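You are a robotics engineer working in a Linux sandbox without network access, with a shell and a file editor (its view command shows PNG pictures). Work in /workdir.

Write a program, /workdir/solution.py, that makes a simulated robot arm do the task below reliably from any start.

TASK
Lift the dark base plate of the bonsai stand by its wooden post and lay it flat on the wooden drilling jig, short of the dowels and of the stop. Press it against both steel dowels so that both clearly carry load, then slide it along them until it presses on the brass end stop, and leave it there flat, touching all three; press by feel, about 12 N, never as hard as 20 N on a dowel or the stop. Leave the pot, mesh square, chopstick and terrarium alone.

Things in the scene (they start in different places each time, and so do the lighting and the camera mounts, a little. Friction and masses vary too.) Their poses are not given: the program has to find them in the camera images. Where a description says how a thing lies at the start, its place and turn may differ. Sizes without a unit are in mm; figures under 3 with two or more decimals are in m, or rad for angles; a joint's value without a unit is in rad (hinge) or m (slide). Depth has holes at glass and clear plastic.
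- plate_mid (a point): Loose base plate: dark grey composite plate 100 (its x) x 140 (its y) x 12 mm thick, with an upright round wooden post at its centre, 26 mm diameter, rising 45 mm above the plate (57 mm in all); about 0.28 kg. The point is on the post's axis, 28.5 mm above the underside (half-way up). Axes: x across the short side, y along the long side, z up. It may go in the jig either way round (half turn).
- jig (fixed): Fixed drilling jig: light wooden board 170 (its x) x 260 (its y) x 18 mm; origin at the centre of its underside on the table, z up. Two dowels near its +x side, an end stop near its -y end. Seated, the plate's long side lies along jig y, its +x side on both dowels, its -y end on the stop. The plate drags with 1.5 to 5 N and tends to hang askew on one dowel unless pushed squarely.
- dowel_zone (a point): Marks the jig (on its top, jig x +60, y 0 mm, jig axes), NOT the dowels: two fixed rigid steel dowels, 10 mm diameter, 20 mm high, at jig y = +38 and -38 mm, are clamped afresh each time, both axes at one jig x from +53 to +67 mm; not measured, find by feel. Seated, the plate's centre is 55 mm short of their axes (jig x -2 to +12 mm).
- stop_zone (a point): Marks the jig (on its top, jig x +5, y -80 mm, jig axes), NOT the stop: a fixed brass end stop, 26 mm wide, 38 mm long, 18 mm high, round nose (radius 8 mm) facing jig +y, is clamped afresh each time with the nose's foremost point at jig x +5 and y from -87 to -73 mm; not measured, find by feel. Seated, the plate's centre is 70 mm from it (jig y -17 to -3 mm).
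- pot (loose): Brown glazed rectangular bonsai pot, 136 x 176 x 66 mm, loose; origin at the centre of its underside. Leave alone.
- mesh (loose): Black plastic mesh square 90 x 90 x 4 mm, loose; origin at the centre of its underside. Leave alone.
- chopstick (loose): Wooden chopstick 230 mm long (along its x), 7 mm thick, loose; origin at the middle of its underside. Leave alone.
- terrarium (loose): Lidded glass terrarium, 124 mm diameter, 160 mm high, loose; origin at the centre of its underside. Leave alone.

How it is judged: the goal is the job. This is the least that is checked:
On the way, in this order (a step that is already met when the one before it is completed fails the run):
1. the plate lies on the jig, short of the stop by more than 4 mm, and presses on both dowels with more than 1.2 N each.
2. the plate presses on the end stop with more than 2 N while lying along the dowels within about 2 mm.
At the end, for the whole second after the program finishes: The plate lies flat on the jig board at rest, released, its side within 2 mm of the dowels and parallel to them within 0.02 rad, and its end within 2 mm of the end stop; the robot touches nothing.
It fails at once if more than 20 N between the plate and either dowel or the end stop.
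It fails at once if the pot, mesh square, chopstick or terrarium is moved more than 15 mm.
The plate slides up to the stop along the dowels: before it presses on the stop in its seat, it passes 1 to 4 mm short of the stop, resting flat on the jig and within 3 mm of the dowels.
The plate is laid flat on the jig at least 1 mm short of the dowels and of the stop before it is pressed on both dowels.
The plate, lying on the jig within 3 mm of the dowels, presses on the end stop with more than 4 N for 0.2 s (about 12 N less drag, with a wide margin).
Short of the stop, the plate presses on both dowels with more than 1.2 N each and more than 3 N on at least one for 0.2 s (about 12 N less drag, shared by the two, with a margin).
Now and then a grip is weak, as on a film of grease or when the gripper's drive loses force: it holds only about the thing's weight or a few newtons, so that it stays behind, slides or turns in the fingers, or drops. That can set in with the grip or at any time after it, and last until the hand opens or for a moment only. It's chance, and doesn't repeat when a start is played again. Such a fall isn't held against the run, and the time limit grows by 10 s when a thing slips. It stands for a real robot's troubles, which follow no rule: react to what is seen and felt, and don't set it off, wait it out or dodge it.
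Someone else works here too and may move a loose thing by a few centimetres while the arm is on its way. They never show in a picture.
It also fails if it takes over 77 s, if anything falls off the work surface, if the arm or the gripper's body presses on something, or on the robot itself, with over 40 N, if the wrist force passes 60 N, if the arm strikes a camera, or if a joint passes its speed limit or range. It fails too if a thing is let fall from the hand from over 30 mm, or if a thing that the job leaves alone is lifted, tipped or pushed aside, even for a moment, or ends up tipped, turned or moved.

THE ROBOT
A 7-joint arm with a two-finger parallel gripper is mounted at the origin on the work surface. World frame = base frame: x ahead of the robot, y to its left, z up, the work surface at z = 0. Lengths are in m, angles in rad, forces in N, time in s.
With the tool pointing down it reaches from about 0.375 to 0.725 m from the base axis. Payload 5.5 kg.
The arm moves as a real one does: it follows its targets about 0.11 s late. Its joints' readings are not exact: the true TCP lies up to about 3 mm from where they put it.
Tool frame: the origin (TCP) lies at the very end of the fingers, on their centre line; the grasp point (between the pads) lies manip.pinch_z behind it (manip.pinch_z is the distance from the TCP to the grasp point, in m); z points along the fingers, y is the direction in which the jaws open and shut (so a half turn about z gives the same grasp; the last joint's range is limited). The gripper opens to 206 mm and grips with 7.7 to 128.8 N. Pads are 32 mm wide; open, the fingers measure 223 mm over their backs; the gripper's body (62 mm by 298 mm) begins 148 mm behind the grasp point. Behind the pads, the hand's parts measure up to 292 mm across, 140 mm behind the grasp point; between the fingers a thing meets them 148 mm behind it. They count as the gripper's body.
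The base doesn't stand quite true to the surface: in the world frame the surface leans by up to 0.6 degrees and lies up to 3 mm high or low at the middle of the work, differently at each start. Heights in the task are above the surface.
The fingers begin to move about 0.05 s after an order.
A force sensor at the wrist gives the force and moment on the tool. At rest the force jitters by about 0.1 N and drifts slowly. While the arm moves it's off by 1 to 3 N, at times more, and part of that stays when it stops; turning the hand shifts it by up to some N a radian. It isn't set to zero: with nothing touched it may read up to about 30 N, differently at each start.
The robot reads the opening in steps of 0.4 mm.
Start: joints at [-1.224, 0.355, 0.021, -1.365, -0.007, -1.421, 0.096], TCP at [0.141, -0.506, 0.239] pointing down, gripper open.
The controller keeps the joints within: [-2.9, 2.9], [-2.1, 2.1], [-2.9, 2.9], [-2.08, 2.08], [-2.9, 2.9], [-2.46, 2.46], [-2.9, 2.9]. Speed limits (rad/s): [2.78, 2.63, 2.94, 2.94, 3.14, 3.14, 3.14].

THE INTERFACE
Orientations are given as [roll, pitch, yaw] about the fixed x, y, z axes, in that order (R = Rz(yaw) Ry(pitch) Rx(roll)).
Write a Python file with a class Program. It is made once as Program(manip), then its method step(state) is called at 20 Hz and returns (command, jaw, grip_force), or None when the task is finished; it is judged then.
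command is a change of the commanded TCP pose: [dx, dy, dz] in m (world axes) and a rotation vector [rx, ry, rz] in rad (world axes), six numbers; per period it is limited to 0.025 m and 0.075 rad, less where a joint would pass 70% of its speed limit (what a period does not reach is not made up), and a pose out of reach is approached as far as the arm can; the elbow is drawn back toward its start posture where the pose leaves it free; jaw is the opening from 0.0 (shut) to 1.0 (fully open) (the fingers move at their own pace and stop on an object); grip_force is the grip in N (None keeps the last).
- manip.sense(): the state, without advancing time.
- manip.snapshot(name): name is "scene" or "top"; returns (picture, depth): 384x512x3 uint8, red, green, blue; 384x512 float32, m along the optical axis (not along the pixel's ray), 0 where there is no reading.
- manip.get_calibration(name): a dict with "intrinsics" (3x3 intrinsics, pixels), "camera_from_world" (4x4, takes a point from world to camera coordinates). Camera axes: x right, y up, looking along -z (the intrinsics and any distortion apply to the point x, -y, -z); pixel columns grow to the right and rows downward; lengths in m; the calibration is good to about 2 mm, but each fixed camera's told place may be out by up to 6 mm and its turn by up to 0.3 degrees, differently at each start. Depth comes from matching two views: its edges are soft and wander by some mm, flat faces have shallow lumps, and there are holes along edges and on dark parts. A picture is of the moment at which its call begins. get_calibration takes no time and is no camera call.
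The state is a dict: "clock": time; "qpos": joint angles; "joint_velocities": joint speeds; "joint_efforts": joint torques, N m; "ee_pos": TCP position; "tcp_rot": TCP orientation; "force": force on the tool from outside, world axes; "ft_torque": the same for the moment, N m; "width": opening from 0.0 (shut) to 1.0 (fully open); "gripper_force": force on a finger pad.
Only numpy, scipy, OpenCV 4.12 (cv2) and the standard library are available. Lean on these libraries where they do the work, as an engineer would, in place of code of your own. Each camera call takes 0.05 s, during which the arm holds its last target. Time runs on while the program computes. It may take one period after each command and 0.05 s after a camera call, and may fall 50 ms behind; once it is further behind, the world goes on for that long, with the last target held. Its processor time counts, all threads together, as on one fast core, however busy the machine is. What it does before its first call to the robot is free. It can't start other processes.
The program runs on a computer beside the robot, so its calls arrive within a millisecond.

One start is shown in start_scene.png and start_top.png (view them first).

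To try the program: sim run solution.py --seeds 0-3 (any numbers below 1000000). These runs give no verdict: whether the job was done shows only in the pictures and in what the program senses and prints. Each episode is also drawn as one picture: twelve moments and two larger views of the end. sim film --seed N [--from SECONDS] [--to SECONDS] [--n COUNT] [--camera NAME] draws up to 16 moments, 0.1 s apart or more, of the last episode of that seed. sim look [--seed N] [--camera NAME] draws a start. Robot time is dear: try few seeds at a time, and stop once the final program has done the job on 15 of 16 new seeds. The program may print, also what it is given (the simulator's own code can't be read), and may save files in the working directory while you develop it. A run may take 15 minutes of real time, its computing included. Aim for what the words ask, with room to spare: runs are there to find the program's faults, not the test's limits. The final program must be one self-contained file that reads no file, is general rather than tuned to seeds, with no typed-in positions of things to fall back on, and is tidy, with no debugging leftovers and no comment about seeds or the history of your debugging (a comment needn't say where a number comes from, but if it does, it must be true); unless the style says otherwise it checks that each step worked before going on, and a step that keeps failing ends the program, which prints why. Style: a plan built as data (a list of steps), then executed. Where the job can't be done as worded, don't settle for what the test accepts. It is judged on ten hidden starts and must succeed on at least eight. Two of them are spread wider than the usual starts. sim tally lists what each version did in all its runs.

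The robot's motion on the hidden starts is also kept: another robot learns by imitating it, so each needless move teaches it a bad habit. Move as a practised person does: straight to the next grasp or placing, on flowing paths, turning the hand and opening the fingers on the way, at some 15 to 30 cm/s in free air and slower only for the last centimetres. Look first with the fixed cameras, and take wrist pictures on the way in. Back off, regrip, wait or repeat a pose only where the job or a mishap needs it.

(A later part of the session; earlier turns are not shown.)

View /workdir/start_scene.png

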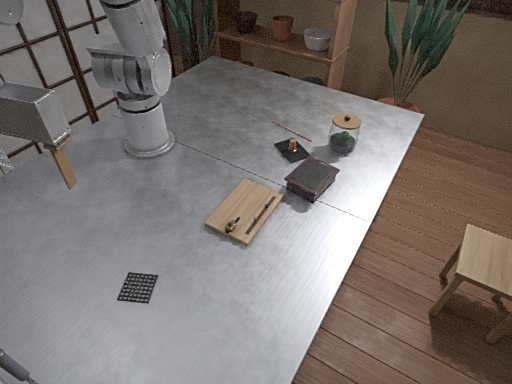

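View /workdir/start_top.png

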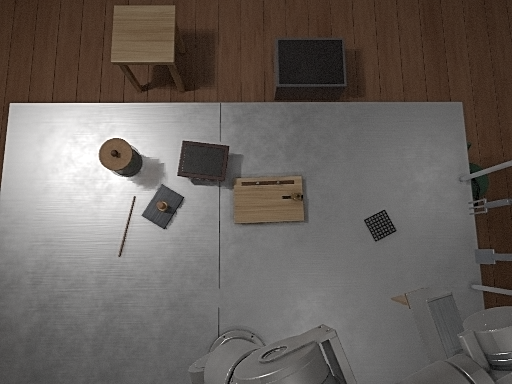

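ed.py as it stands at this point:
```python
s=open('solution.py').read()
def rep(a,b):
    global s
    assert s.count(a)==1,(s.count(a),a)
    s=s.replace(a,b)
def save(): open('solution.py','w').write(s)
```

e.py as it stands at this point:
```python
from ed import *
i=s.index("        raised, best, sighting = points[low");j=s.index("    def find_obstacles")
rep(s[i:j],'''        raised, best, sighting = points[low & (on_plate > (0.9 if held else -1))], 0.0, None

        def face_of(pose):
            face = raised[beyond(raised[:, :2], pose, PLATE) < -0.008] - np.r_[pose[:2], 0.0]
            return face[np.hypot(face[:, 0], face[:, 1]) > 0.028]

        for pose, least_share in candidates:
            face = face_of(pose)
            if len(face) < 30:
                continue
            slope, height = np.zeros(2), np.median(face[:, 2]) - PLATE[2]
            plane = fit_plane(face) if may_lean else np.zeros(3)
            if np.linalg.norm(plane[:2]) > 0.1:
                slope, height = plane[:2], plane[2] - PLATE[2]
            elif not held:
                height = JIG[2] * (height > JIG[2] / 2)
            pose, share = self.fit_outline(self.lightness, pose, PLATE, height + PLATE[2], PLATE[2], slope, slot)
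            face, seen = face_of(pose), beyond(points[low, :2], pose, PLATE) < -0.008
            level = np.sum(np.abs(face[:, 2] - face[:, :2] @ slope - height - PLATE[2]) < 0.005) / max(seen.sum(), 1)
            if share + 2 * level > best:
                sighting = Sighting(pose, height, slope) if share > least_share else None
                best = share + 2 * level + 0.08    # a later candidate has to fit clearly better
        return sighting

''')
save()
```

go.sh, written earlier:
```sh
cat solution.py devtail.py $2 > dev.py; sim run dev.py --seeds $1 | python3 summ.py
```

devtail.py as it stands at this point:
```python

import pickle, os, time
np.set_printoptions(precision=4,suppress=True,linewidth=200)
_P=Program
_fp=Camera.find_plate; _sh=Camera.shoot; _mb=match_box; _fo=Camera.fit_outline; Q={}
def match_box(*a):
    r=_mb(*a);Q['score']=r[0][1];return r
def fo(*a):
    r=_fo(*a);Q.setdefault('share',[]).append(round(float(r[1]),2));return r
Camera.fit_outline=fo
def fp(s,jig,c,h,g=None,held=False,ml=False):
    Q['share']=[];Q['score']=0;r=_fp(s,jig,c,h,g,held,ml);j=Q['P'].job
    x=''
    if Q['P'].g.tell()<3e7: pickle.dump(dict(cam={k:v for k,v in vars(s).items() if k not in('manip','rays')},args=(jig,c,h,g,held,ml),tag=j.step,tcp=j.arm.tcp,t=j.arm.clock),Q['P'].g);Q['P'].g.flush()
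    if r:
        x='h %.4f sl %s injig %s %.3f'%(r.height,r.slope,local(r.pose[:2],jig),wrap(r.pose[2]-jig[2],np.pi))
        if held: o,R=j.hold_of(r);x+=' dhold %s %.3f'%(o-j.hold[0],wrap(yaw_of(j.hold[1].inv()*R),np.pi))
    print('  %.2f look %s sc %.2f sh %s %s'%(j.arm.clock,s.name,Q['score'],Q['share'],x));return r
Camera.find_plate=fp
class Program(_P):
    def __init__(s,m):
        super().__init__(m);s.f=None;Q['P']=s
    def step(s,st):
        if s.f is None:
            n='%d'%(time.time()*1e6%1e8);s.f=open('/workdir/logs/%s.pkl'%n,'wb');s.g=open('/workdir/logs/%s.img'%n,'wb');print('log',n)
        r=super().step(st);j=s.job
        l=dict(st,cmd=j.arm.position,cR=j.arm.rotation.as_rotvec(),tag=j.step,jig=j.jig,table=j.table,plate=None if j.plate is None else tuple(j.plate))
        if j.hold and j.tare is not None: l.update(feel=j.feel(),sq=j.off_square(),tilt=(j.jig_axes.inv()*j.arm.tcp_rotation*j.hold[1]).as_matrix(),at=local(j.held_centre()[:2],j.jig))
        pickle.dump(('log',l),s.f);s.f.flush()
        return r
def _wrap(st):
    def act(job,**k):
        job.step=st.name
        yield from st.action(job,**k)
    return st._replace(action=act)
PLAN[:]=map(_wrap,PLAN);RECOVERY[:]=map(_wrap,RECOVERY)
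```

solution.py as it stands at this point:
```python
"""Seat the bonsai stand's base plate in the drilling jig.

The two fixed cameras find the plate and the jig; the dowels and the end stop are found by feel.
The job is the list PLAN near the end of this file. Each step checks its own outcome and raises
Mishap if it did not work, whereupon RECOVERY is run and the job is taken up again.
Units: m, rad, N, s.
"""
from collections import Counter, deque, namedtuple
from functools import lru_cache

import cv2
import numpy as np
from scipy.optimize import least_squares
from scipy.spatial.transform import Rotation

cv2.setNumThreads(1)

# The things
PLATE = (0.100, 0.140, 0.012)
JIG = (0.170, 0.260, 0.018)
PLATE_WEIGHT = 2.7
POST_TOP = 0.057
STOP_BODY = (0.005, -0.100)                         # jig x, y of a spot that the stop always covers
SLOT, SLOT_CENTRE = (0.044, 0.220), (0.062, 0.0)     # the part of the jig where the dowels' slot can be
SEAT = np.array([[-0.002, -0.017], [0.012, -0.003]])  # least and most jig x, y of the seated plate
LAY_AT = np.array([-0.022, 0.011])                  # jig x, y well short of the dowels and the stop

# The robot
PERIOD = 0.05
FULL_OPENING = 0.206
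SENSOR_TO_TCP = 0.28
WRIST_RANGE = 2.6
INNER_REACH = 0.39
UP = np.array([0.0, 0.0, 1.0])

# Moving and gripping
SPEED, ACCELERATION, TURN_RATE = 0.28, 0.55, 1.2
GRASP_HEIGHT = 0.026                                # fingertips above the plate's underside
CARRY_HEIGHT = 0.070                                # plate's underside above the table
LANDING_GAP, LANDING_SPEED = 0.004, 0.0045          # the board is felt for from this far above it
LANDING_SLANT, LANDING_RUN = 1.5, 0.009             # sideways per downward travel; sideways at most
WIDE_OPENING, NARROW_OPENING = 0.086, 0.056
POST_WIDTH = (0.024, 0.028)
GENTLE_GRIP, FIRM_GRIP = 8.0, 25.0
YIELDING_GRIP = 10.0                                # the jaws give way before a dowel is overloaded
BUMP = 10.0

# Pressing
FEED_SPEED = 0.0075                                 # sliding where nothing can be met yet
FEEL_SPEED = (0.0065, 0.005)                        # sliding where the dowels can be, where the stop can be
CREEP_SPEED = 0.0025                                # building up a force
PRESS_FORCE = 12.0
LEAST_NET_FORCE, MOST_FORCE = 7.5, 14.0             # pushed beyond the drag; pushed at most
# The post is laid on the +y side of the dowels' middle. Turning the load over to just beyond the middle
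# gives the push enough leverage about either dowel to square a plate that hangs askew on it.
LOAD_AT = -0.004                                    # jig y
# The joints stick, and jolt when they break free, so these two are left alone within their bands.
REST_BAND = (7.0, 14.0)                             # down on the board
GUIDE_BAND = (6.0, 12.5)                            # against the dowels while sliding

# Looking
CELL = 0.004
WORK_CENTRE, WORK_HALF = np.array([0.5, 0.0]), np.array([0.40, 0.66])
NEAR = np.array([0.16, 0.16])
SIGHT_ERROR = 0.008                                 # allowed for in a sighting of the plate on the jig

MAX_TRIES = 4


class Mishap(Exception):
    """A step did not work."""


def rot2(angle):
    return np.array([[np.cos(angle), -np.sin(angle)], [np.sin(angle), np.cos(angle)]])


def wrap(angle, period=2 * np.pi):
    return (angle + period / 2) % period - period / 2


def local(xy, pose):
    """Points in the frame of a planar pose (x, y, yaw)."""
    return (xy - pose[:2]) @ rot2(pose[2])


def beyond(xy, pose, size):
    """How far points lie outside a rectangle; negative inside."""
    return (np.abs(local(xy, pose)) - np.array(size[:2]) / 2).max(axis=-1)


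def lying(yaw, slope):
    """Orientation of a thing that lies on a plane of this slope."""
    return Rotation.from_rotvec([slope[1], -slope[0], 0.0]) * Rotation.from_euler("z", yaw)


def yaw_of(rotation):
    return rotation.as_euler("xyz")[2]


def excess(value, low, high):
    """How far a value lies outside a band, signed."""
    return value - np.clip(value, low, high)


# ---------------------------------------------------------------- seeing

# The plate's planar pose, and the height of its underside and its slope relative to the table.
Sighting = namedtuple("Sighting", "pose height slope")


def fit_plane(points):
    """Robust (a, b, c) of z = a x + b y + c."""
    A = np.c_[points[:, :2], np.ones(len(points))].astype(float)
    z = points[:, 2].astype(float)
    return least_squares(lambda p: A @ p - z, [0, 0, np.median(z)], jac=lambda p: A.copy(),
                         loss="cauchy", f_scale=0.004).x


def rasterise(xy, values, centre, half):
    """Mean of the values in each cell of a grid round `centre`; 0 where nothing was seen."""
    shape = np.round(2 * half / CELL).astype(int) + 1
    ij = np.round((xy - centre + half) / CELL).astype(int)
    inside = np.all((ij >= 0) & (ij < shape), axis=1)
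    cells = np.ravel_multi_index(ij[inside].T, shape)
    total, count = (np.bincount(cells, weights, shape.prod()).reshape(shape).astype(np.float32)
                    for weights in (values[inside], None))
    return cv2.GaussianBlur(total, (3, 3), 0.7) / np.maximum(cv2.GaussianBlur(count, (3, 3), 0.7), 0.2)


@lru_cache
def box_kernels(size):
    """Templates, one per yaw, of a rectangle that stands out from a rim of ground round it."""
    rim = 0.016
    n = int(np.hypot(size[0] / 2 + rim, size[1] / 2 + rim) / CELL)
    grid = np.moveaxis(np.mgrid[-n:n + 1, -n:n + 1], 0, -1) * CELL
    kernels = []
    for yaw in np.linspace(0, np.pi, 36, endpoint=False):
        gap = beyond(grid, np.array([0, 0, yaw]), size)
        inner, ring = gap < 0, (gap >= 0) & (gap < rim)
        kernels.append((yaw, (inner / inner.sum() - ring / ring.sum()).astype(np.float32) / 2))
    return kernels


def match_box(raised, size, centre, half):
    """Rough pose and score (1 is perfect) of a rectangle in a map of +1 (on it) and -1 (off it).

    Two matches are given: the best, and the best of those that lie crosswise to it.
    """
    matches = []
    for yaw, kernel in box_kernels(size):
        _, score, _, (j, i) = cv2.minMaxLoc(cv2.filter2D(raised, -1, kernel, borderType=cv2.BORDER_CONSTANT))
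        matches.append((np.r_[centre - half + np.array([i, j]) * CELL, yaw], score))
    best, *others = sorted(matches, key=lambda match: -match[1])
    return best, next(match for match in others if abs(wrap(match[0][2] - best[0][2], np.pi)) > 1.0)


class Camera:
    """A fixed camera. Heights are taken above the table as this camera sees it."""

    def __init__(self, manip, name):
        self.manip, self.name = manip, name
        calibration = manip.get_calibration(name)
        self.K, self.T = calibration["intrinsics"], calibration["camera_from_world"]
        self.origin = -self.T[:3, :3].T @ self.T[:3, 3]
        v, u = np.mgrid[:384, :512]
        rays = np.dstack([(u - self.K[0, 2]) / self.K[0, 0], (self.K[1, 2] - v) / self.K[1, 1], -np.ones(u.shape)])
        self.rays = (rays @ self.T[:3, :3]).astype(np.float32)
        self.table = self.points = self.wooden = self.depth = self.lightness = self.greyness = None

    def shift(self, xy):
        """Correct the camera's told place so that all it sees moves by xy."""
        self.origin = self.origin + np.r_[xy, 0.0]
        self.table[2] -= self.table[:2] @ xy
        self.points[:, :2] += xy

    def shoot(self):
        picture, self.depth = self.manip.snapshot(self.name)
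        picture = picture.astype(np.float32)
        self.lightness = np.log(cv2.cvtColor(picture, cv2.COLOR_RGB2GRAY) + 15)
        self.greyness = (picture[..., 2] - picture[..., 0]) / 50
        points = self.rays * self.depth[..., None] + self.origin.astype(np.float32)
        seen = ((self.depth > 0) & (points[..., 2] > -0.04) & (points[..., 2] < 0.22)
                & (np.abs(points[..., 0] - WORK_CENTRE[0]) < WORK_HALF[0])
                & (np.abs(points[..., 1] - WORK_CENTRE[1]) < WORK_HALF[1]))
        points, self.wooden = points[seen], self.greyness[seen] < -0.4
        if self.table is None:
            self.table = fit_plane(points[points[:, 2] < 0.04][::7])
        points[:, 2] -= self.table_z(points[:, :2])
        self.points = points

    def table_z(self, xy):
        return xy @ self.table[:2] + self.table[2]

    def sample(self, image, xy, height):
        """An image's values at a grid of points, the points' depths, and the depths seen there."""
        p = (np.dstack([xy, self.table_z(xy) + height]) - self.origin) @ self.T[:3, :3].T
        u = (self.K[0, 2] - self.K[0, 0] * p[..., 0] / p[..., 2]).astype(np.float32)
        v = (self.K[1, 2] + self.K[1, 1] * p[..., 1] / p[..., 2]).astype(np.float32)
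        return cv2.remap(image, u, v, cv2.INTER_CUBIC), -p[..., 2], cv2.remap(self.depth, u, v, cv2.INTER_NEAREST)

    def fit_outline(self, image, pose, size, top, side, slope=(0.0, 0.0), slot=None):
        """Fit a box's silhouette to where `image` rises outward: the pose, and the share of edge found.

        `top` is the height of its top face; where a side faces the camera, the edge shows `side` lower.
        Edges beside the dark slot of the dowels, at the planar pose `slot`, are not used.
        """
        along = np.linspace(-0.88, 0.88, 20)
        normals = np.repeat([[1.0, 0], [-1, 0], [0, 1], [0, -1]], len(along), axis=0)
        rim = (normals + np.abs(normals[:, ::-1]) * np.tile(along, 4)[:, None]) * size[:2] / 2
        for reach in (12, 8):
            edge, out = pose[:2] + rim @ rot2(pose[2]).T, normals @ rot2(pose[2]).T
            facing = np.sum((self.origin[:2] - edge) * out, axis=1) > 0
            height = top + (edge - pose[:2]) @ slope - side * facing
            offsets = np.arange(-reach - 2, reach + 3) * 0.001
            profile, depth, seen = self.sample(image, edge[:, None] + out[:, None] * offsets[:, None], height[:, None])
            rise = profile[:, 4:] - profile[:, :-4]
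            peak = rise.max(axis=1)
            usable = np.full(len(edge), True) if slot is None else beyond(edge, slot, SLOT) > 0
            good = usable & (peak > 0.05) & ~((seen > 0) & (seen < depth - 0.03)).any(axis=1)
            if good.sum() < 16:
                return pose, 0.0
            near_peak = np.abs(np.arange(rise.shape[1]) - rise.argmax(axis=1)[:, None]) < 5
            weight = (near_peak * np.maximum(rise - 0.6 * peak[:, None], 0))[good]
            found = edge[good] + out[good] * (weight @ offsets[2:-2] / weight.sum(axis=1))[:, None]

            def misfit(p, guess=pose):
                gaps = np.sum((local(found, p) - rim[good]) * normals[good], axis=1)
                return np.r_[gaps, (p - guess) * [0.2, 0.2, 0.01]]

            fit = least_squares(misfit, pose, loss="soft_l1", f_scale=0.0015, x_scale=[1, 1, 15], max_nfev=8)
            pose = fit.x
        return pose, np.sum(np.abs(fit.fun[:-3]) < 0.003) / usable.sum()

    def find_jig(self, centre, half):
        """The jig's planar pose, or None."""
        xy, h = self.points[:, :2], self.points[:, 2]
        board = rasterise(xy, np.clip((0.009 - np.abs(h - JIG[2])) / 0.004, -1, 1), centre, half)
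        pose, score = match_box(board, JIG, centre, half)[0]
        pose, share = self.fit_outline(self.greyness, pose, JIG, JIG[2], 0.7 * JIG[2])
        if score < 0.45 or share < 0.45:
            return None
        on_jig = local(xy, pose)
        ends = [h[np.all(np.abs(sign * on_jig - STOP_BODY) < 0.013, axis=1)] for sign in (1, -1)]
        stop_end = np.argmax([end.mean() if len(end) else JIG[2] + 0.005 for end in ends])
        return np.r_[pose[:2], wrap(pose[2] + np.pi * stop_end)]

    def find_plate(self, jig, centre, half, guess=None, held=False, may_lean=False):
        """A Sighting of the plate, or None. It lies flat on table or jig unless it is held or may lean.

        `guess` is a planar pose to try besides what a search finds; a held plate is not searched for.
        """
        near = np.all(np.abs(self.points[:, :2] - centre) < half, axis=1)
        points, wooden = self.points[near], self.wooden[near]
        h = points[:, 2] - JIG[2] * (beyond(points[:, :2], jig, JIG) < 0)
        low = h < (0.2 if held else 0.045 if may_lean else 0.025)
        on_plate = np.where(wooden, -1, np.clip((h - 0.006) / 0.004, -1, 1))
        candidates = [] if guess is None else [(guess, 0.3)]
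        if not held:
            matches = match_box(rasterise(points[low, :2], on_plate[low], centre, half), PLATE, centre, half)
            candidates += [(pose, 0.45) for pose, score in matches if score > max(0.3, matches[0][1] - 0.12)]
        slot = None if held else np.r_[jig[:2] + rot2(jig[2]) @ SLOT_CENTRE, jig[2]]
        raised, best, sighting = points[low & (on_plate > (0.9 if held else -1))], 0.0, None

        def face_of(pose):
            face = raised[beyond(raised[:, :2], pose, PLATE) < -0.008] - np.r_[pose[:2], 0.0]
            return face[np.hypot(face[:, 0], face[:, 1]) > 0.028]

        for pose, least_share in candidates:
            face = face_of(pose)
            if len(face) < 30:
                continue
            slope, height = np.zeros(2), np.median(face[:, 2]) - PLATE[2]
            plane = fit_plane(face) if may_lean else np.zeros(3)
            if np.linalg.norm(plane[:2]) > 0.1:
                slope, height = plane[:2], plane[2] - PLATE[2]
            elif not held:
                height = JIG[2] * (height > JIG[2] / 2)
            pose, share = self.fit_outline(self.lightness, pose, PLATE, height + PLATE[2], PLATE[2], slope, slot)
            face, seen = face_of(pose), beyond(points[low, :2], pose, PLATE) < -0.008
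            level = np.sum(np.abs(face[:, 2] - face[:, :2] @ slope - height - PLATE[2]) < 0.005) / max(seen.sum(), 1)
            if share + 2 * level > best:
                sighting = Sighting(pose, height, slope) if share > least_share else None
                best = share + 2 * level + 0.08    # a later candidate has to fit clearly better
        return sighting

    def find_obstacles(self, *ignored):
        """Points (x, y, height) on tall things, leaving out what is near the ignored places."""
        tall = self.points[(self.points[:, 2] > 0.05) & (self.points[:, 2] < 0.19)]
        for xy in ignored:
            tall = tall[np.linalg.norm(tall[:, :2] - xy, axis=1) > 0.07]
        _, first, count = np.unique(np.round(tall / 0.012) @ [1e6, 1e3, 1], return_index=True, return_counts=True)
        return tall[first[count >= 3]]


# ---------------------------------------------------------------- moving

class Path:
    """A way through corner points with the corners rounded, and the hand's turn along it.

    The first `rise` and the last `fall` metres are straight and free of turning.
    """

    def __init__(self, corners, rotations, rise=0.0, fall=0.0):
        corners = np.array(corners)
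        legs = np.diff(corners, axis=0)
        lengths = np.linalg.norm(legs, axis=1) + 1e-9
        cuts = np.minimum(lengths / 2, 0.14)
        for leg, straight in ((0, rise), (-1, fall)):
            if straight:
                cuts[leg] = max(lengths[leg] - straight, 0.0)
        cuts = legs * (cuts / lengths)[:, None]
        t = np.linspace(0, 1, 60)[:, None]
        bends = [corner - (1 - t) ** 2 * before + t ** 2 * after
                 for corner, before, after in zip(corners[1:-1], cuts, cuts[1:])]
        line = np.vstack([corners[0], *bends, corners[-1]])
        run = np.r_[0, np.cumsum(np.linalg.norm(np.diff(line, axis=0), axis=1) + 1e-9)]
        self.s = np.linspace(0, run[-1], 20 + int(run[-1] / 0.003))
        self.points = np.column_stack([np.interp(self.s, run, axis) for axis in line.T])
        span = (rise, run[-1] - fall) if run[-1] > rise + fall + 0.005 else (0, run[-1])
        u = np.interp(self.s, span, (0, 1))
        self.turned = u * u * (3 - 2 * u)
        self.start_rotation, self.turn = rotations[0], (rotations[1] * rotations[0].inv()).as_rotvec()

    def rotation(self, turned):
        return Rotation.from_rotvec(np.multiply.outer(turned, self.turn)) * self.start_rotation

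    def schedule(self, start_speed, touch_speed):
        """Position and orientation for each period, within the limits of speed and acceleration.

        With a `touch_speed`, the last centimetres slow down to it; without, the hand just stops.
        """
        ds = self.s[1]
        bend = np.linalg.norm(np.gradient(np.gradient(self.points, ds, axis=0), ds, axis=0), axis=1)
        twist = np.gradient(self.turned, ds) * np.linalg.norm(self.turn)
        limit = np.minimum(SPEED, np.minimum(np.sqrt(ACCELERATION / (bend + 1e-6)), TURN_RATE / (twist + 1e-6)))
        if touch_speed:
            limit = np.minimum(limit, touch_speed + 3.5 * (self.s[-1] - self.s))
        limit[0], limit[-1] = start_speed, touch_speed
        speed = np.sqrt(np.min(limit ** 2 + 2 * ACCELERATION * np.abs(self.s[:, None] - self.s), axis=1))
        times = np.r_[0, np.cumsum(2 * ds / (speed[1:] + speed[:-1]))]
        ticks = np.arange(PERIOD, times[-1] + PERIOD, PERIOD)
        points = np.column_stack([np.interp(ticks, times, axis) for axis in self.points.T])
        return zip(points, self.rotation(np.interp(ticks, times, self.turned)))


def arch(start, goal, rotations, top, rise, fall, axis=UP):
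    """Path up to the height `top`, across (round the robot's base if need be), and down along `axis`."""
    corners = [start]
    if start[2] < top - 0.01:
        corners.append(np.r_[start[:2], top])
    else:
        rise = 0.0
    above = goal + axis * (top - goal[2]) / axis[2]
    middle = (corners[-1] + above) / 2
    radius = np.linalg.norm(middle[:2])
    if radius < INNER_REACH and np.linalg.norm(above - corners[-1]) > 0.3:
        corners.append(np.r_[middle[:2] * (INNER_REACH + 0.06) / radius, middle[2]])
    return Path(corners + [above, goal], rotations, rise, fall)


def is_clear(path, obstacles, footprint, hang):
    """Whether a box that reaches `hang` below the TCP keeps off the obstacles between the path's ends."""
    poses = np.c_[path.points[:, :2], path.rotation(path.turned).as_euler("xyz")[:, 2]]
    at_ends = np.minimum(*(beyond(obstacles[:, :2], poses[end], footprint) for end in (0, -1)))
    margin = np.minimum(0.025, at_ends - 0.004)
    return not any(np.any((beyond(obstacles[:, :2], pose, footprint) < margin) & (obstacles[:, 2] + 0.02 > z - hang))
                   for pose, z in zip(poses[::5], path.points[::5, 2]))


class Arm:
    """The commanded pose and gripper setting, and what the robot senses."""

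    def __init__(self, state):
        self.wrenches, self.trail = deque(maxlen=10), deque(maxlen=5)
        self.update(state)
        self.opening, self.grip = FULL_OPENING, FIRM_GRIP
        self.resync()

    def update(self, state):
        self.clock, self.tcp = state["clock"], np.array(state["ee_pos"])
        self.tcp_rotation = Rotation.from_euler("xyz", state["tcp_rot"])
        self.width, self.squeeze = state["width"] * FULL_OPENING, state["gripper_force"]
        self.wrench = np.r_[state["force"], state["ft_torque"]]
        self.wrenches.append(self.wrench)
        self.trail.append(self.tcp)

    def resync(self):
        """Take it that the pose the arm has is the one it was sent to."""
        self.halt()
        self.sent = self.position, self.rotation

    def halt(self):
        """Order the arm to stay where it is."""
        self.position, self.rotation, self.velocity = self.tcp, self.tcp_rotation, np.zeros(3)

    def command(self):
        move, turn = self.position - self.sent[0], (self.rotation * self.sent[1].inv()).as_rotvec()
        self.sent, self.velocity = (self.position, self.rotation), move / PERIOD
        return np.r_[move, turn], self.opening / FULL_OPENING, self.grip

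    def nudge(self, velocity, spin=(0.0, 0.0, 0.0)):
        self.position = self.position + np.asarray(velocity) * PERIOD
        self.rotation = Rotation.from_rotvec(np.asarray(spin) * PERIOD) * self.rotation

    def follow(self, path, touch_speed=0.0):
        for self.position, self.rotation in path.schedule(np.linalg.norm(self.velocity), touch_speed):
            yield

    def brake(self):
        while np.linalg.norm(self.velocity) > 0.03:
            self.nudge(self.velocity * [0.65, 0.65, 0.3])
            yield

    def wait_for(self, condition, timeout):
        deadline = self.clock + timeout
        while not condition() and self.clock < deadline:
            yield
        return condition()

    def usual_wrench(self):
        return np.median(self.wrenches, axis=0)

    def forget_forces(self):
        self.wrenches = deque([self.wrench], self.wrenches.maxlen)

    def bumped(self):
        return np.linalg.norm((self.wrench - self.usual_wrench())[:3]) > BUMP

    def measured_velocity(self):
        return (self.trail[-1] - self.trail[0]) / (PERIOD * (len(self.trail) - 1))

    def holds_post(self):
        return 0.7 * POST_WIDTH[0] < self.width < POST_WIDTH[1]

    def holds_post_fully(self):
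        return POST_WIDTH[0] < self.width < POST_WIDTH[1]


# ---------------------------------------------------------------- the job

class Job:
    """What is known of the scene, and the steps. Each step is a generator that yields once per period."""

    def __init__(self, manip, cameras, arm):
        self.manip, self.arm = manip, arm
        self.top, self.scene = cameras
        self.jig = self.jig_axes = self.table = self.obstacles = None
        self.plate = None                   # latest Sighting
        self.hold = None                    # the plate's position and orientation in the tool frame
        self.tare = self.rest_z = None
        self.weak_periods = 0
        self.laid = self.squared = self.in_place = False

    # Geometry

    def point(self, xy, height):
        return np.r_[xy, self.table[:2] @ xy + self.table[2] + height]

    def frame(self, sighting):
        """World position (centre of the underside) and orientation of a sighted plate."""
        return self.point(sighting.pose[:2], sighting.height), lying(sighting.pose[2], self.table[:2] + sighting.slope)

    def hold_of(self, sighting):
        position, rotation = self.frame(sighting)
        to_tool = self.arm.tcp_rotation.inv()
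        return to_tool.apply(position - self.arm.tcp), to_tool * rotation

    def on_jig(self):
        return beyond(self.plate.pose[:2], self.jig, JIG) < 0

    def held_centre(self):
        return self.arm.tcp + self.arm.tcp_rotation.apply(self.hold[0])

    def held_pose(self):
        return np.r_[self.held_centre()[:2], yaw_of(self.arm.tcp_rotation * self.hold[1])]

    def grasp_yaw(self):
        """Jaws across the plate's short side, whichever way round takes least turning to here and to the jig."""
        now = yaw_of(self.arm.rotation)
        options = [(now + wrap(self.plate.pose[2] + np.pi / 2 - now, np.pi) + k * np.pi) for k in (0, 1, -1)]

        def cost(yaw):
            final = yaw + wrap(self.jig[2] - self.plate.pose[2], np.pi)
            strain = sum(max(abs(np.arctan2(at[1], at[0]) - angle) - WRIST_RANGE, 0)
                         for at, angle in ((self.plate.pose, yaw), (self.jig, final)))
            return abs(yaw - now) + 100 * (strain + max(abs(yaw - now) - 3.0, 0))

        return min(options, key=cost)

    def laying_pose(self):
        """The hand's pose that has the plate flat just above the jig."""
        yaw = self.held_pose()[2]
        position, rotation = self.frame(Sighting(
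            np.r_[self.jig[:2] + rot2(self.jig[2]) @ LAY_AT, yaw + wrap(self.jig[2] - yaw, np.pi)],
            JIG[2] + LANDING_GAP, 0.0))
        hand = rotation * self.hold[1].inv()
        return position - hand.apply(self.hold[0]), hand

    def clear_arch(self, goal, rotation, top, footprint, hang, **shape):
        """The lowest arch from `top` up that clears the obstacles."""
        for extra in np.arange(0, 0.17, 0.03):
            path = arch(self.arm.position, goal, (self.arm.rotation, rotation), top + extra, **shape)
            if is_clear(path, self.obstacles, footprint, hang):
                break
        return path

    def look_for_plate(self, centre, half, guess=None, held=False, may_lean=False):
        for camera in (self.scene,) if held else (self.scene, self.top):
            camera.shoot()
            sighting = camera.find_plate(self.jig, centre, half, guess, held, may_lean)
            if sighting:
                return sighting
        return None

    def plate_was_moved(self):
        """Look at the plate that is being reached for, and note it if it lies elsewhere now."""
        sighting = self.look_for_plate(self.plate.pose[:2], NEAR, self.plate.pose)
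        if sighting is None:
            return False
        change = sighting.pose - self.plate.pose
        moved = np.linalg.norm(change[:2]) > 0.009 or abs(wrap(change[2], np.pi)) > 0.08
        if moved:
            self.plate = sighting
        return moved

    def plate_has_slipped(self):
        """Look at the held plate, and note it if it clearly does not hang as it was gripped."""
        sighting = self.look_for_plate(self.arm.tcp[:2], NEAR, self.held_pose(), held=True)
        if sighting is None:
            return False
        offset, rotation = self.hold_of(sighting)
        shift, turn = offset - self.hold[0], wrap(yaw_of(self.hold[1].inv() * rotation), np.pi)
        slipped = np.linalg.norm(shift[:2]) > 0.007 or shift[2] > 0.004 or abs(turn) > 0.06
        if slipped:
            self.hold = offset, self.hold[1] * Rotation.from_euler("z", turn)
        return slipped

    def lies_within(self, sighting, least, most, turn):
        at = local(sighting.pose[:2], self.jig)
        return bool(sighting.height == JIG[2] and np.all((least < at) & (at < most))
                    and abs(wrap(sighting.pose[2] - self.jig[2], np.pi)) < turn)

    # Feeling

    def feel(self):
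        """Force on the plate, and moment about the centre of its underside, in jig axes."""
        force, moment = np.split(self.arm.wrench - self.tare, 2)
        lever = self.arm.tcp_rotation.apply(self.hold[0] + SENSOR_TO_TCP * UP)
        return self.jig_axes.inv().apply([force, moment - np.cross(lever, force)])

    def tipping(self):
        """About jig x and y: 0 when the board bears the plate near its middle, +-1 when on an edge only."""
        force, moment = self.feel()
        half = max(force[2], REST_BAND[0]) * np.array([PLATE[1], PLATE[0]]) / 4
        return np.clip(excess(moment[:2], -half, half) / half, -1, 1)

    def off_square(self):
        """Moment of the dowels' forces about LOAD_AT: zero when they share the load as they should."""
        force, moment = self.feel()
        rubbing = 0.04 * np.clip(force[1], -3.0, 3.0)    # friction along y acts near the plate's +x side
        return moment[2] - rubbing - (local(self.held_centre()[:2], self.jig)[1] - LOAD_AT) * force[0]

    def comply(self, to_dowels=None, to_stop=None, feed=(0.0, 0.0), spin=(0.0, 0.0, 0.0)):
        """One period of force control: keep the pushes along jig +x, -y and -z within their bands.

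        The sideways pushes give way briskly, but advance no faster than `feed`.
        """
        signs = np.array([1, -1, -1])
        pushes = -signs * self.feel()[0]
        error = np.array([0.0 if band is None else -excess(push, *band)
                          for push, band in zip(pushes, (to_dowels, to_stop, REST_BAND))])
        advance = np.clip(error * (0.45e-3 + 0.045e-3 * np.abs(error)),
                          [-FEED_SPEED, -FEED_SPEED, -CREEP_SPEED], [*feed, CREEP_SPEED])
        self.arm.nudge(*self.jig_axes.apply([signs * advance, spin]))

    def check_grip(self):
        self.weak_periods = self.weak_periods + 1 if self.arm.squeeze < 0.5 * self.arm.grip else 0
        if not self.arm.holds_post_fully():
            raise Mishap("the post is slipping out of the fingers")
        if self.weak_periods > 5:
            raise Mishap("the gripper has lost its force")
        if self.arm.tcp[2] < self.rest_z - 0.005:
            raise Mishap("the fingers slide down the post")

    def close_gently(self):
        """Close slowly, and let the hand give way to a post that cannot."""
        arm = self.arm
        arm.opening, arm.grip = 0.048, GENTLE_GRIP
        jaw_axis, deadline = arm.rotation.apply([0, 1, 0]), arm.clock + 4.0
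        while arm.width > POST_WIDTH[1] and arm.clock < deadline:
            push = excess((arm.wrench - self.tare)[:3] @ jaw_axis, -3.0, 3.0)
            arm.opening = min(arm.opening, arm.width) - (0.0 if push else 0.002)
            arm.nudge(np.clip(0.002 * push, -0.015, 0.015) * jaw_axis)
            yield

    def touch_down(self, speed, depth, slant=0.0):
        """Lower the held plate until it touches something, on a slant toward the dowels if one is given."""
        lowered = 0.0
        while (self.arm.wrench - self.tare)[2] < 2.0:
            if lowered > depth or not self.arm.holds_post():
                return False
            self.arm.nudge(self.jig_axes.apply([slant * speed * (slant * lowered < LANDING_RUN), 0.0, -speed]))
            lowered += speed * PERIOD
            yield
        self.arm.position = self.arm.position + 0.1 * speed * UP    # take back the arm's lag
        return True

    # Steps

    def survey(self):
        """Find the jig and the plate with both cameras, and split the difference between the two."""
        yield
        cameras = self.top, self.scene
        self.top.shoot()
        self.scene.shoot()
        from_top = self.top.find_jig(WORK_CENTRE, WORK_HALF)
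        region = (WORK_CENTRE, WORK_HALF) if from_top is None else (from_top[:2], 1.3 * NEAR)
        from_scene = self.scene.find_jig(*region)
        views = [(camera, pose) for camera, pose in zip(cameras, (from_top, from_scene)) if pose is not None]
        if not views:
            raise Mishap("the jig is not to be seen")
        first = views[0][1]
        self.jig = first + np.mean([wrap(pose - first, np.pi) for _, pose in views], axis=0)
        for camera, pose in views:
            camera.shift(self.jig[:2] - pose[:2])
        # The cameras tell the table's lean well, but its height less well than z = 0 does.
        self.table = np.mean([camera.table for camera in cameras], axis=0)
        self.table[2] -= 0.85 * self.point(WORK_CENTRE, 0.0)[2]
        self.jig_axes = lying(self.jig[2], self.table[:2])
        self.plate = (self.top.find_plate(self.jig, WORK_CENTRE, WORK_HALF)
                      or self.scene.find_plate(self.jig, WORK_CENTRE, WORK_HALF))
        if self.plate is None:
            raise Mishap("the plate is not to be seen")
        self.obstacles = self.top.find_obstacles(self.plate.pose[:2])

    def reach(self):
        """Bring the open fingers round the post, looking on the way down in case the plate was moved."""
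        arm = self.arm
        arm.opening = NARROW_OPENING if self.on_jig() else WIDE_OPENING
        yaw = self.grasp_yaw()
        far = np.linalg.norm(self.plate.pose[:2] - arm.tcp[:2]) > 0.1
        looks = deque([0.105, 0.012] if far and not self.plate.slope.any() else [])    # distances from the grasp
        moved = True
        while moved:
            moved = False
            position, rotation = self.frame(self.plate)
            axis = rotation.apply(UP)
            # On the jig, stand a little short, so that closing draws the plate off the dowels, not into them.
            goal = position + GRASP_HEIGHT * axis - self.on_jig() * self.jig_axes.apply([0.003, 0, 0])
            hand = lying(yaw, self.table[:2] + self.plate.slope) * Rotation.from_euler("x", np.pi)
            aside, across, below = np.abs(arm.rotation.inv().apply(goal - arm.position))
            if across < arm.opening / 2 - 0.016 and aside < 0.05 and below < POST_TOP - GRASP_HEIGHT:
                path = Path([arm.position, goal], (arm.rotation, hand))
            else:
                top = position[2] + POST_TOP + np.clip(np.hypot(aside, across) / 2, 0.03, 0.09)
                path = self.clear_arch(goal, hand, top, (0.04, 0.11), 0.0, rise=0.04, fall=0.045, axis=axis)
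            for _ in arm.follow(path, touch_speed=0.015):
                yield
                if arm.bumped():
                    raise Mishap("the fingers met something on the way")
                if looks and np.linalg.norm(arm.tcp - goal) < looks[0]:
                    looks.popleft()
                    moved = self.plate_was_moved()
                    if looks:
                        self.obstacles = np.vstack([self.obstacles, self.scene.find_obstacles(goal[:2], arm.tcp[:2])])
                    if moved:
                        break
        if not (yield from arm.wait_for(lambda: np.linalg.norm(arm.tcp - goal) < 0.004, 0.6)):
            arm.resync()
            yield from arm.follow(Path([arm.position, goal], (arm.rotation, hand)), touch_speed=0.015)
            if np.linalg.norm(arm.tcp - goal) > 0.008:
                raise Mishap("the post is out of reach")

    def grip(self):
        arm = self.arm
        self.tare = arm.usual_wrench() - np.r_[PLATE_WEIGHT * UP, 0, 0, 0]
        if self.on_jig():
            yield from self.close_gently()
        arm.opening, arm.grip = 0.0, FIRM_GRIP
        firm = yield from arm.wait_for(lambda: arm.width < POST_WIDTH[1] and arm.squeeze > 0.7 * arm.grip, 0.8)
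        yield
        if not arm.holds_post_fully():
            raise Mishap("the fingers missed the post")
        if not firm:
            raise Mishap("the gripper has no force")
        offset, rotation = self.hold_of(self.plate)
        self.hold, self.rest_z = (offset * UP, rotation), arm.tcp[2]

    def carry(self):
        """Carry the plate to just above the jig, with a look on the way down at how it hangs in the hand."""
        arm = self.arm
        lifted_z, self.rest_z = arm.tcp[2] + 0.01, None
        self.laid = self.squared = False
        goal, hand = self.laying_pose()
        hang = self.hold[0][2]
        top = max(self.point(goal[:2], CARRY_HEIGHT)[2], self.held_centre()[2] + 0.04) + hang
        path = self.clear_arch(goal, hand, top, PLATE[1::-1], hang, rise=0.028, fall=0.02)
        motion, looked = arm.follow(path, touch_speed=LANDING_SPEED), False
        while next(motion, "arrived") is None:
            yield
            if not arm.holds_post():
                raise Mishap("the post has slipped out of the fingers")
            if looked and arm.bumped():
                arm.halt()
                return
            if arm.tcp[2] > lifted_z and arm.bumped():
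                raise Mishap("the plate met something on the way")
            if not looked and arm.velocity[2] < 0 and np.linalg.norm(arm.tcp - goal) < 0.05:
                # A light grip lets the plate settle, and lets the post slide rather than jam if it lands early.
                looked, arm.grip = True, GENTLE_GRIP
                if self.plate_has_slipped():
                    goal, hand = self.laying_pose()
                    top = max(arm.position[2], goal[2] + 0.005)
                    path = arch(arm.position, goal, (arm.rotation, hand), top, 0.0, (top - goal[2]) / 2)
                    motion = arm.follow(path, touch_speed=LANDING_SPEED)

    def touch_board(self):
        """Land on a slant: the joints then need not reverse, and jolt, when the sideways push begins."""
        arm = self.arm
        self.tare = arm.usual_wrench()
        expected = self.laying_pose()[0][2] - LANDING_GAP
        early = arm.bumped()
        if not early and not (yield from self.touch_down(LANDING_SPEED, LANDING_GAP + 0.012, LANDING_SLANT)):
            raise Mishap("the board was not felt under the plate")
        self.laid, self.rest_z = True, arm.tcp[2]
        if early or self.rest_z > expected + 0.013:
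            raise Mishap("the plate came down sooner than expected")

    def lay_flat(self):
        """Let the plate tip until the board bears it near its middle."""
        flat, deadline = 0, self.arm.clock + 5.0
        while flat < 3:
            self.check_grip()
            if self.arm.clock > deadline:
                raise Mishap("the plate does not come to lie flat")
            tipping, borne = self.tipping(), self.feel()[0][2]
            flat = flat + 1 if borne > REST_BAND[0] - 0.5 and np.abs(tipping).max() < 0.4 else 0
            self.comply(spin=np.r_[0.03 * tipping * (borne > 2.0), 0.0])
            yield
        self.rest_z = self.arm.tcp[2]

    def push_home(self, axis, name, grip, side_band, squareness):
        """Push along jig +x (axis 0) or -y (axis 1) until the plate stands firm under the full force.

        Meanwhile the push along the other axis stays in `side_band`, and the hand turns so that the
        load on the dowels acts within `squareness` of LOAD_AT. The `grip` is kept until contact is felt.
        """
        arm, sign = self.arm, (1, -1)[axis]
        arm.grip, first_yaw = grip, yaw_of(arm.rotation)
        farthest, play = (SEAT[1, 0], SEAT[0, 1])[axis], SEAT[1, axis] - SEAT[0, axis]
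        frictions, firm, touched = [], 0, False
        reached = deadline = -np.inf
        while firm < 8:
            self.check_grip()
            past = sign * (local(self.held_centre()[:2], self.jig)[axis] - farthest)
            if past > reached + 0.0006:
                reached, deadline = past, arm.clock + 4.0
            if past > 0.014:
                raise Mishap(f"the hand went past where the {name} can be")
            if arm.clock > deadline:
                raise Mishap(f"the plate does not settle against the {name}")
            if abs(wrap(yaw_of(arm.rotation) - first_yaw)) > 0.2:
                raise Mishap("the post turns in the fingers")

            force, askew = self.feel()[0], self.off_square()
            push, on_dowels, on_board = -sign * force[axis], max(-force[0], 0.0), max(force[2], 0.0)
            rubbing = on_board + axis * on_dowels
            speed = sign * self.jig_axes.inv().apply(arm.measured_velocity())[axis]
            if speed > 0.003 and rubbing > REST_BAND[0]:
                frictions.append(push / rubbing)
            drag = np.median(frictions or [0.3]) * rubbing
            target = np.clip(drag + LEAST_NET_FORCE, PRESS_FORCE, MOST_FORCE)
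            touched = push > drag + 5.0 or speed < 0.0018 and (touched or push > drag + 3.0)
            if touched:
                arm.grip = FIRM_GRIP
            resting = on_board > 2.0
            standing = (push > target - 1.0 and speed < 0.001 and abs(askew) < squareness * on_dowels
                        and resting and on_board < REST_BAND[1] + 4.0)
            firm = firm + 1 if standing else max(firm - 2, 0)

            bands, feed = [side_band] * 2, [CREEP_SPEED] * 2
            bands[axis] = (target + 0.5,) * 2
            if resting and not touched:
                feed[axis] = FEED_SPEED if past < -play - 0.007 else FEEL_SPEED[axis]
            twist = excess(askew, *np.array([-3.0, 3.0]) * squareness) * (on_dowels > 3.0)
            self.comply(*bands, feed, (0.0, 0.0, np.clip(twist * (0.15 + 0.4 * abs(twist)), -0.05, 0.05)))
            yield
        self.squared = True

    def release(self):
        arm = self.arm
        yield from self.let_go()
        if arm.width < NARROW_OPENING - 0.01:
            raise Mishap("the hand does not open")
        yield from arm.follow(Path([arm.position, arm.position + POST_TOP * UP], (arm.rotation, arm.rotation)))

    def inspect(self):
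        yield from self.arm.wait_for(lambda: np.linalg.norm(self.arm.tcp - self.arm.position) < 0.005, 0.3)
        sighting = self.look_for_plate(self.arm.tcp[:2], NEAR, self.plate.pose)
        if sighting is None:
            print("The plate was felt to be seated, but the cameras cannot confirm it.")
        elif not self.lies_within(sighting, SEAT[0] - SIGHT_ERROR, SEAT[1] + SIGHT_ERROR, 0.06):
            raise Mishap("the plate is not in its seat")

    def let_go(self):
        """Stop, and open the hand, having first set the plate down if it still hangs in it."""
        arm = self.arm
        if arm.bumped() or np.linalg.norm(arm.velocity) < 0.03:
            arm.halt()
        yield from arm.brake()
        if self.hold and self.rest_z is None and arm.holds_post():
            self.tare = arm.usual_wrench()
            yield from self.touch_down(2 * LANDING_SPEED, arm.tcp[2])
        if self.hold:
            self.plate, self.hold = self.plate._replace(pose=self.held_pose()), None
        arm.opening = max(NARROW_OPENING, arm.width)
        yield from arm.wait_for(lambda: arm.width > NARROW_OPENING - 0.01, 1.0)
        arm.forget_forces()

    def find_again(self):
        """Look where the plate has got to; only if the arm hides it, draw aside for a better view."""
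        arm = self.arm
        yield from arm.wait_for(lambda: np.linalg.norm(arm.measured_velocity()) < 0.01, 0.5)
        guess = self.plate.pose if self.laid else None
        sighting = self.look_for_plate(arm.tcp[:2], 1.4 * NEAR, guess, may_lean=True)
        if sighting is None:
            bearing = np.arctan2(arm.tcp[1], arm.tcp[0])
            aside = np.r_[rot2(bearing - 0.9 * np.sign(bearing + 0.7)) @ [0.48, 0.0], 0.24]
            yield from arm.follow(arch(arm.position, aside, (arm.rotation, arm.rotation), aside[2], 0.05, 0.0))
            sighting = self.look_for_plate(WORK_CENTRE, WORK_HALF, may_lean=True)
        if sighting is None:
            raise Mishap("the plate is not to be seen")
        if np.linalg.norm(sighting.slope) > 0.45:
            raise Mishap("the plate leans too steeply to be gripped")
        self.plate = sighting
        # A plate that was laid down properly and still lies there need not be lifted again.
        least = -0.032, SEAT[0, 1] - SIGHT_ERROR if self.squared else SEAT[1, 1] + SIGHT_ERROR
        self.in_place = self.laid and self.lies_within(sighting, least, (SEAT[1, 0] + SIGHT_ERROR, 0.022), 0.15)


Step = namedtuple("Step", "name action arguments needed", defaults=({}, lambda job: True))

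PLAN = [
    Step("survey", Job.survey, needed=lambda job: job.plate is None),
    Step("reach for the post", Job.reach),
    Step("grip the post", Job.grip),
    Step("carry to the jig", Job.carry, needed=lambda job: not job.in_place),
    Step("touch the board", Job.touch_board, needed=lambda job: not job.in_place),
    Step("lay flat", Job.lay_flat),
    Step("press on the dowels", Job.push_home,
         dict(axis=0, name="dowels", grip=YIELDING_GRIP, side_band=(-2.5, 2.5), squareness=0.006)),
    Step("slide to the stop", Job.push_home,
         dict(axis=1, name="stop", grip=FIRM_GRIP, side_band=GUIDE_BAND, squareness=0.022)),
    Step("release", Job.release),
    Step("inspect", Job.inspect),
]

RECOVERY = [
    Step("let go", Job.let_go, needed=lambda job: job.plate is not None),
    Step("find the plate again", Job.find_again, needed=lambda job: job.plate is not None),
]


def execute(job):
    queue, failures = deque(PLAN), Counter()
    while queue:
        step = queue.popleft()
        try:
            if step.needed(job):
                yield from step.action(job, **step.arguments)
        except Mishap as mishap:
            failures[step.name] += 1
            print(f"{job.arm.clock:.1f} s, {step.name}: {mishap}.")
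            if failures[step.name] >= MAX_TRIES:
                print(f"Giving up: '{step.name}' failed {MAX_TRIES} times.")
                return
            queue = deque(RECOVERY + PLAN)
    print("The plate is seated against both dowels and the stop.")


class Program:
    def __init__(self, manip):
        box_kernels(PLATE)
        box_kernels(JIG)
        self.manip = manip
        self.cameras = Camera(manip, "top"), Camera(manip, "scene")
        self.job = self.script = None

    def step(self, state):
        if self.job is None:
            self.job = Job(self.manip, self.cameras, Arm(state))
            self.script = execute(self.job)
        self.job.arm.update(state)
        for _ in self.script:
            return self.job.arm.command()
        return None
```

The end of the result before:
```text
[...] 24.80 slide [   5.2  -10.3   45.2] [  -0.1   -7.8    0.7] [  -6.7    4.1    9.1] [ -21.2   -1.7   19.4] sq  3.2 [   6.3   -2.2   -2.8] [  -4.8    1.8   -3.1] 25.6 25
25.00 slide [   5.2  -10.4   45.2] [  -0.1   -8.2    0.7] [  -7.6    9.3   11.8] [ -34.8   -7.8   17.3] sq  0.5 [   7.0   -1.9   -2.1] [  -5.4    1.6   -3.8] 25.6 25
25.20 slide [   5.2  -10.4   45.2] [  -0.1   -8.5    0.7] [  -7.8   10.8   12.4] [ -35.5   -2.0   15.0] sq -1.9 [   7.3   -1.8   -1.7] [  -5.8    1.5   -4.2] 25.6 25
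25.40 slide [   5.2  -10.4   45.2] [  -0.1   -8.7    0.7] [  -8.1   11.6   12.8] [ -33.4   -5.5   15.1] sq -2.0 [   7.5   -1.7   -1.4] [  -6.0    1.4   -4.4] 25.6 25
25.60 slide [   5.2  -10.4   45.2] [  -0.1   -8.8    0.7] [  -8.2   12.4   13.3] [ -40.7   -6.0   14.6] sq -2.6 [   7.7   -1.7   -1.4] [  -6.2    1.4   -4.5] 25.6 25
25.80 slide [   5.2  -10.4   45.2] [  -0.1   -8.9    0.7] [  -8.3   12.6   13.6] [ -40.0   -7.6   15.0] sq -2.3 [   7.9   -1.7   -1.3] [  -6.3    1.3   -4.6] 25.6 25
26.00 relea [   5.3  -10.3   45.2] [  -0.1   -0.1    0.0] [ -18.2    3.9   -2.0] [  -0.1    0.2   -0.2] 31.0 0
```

```bash
cd /workdir && cat > e.py <<'EOF'
from ed import *
i=s.index("# The post is laid on the +y");j=s.index("# The joints stick,")
rep(s[i:j],'')
i=s.index("    def off_square");j=s.index("    def comply")
rep(s[i:j],'''    def load_centre(self):
        """Jig y at which the push toward the dowels is borne: 0 when they share it evenly."""
        force, moment = self.feel()
        rubbing = 0.045 * np.clip(force[1], -3.0, 3.0)    # friction along y acts near the plate's +x side
        return local(self.held_centre()[:2], self.jig)[1] + (moment[2] - rubbing) / max(-force[0], 3.0)

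''')
rep("grip, side_band, squareness):","grip, side_band, load_band):")
rep('''load on the dowels acts within `squareness` of LOAD_AT. The `grip` is kept until contact is felt.''',
'''centre of the load on the dowels lies in `load_band`. The `grip` is kept until contact is felt.''')
rep('''        while firm < 8:
''','''        aim = np.interp([0.25, 0.75], [0, 1], load_band)
        while firm < 6:
''')
rep("force, askew = self.feel()[0], self.off_square()","force, centre = self.feel()[0], self.load_centre()")
rep("abs(askew) < squareness * on_dowels","load_band[0] < centre < load_band[1]")
rep('''            twist = excess(askew, *np.array([-3.0, 3.0]) * squareness) * (on_dowels > 3.0)
''','''            twist = excess(centre, *aim) * on_dowels if on_dowels > 3.0 and (touched or axis == 1) else 0.0
''')
i=s.index('''    Step("press on the dowels"''');j=s.index('''    Step("release"''')
rep(s[i:j],'''    # The board's drag can make a plate that hangs on one dowel feel evenly loaded. It cannot bear a load
    # that is turned toward each dowel in turn, so the plate lies on both after these two steps.
    Step("press on the dowels", Job.push_home,
         dict(axis=0, name="dowels", grip=YIELDING_GRIP, side_band=FREE_BAND, load_band=(0.004, 0.022))),
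    Step("square on the dowels", Job.push_home,
         dict(axis=0, name="dowels", grip=FIRM_GRIP, side_band=FREE_BAND, load_band=(-0.022, -0.004))),
    Step("slide to the stop", Job.push_home,
         dict(axis=1, name="stop", grip=FIRM_GRIP, side_band=GUIDE_BAND, load_band=(-0.026, 0.018))),
''')
rep("so these two are left alone","so these forces are left alone")
rep('''# against the dowels while sliding
''','''# against the dowels while sliding
FREE_BAND = (-2.5, 2.5)                             # along the dowels while pressing on them
''')
save()
EOF
python3 e.py; sed -i 's/sq=j.off_square()/sq=j.load_centre()*max(-j.feel()[0][0],3)/' devtail.py; sed -i "s/'pre','sli'/'pre','squ','sli'/" summ.py; sed -i 's/0.07\*(1 if/0.04*(1 if/; s/^PLAN.append.*//' skew.py; sh go.sh 26,27,28 skew.py
```

```text
seed 26: ran (24.73 s, 0.28 s of it while the program computed)
  peaks (forces smoothed over 0.04 s; joint_speed as a share of its limit): {'wrist_N': 30.1, 'joint_speed': 0.31}
  printed:
    log 52687548
      | touch  8.8-10.0 Fmax [0.3 0.3 0.2] Fend [-0.1 -0.1 -0.0] Mend [2.4 1.6 0.2] sq -967 air 1.00 at [-19.0 10.5] tilt [-0.9 0.2 -40.8]
      | lay fl 10.0-10.5 Fmax [3.4 1.1 14.5] Fend [1.2 -1.2 8.6] Mend [6.1 -10.0 -0.2] sq 71 air 0.10 at [-17.6 10.2] tilt [-1.5 -0.3 -40.8]
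      | press  10.5-15.0 Fmax [11.5 1.3 15.7] Fend [11.4 -0.3 14.2] Mend [0.7 -10.5 8.1] sq 16 air 0.00 at [6.1 8.0] tilt [-3.2 -2.4 -48.5]
      | square 15.1-17.3 Fmax [15.8 -0.4 28.5] Fend [11.5 -0.5 3.8] Mend [7.3 -2.5 -36.2] sq -21 air 0.00 at [7.3 8.9] tilt [-2.4 0.9 10.6]
      | slide  17.3-22.5 Fmax [19.2 12.5 16.2] Fend [11.0 12.4 14.4] Mend [-28.3 -21.8 11.7] sq -14 air 0.00 at [7.3 -12.3] tilt [1.0 -0.2 -0.8]
      0.05 look top sc 0.74 sh [0.94] h 0.0000 sl [0. 0.] injig [0.0981 0.5269] -0.516
      3.78 look scene sc 0.55 sh [0.79, 0.8] h 0.0000 sl [0. 0.] injig [0.0948 0.5291] -0.499
      4.53 look scene sc 0.43 sh [0.66, 0.65, 0.25] h 0.0000 sl [0. 0.] injig [0.0947 0.5291] -0.498
      7.68 look scene sc 0.00 sh [0.57] h 0.0634 sl [0. 0.] injig [-0.0247  0.0367] -0.040 dhold [-0.0061  0.0042  0.0011] 0.007
      23.38 look scene sc 0.68 sh [0.76, 0.76] h 0.0180 sl [0. 0.] injig [ 0.0097 -0.0154] -0.001
    The plate is seated against both dowels and the stop.
seed 27: ran (23.13 s, 0.28 s of it while the program computed)
  peaks (forces smoothed over 0.04 s; joint_speed as a share of its limit): {'wrist_N': 23.22, 'joint_speed': 0.23}; upsets: ['plate was moved 32 mm at 2.9 s']
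  printed:
    log 52624980
      | touch  8.5-9.9 Fmax [0.7 0.4 0.6] Fend [0.2 -0.1 0.4] Mend [5.0 -5.4 0.3] sq 212 air 1.00 at [-17.3 10.6] tilt [-0.7 0.0 39.9]
      | lay fl 9.9-10.3 Fmax [2.0 0.5 11.3] Fend [1.7 0.3 7.5] Mend [4.0 -4.6 0.1] sq 16 air 0.00 at [-15.9 10.3] tilt [-1.1 -0.9 39.9]
      | press  10.4-16.6 Fmax [13.7 2.2 20.8] Fend [11.6 -1.5 11.0] Mend [11.8 -35.7 3.7] sq 19 air 0.00 at [4.3 9.4] tilt [-2.0 0.9 -6.3]
      | square 16.6-17.3 Fmax [13.3 0.3 23.5] Fend [11.4 -1.4 11.9] Mend [7.2 -32.9 -29.1] sq -11 air 0.00 at [4.2 9.3] tilt [-1.7 1.9 3.5]
      | slide  17.4-20.9 Fmax [14.2 11.8 13.7] Fend [13.4 11.5 13.2] Mend [-17.0 -33.8 -0.8] sq -15 air 0.08 at [4.3 -4.4] tilt [0.8 1.1 -2.8]
      0.05 look top sc 0.65 sh [0.99] h 0.0000 sl [0. 0.] injig [-0.0651  0.4359] 0.232
      3.73 look scene sc 0.57 sh [0.29, 0.56] h 0.0000 sl [0. 0.] injig [-0.0932  0.4533] 0.230
      4.58 look scene sc 0.54 sh [0.44, 0.45, 0.35] h 0.0000 sl [0. 0.] injig [-0.0948  0.4536] 0.280
      7.53 look scene sc 0.00 sh [0.62] h 0.0666 sl [0. 0.] injig [-0.0232  0.0294] 0.039 dhold [-0.0001 -0.0055 -0.0013] 0.004
      21.78 look scene sc 0.65 sh [0.67, 0.69] h 0.0180 sl [0. 0.] injig [ 0.0119 -0.0031] -0.007
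    The plate is seated against both dowels and the stop.
seed 28: ran (21.23 s, 0.28 s of it while the program computed)
  peaks (forces smoothed over 0.04 s; joint_speed as a share of its limit): {'wrist_N': 32.51, 'joint_speed': 0.21}
  printed:
    log 52641621
      | touch  8.1-9.2 Fmax [0.3 0.4 0.5] Fend [-0.1 -0.1 0.1] Mend [2.3 3.5 0.1] sq -532 air 1.00 at [-19.0 10.7] tilt [-0.7 -0.7 39.9]
      | lay fl 9.2-9.5 Fmax [2.3 -0.2 11.0] Fend [1.6 -0.3 7.4] Mend [0.3 5.2 -0.5] sq 30 air 0.00 at [-16.9 10.9] tilt [-0.4 -2.4 39.8]
      | press  9.6-13.7 Fmax [11.9 1.6 18.3] Fend [11.8 1.4 16.0] Mend [-0.3 -27.7 7.3] sq 12 air 0.00 at [0.1 11.2] tilt [-0.4 2.5 -4.2]
      | square 13.7-14.4 Fmax [13.1 2.2 22.2] Fend [11.2 1.9 13.4] Mend [-10.5 -33.7 -21.6] sq -16 air 0.00 at [-0.0 11.2] tilt [-0.6 4.2 4.0]
      | slide  14.5-19.0 Fmax [18.7 11.6 27.6] Fend [11.0 11.5 11.8] Mend [-24.5 -11.2 2.4] sq -17 air 0.31 at [0.0 -6.3] tilt [-0.4 2.6 -0.9]
      0.05 look top sc 0.70 sh [0.99] h 0.0000 sl [0. 0.] injig [-0.0724  0.2683] 0.939
      3.88 look scene sc 0.62 sh [0.54, 0.55] h 0.0000 sl [0. 0.] injig [-0.0675  0.2693] 0.954
      4.63 look scene sc 0.52 sh [0.42, 0.44] h 0.0000 sl [0. 0.] injig [-0.0669  0.2685] 0.943
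      7.18 look scene sc 0.00 sh [0.61] h 0.0708 sl [0. 0.] injig [-0.0269  0.0147] 0.057 dhold [-0.002   0.0007  0.0006] 0.004
      19.88 look scene sc 0.64 sh [0.57, 0.57] h 0.0180 sl [0. 0.] injig [-0.0014 -0.0044] 0.014
    The plate is seated against both dowels and the stop.
3 run
```

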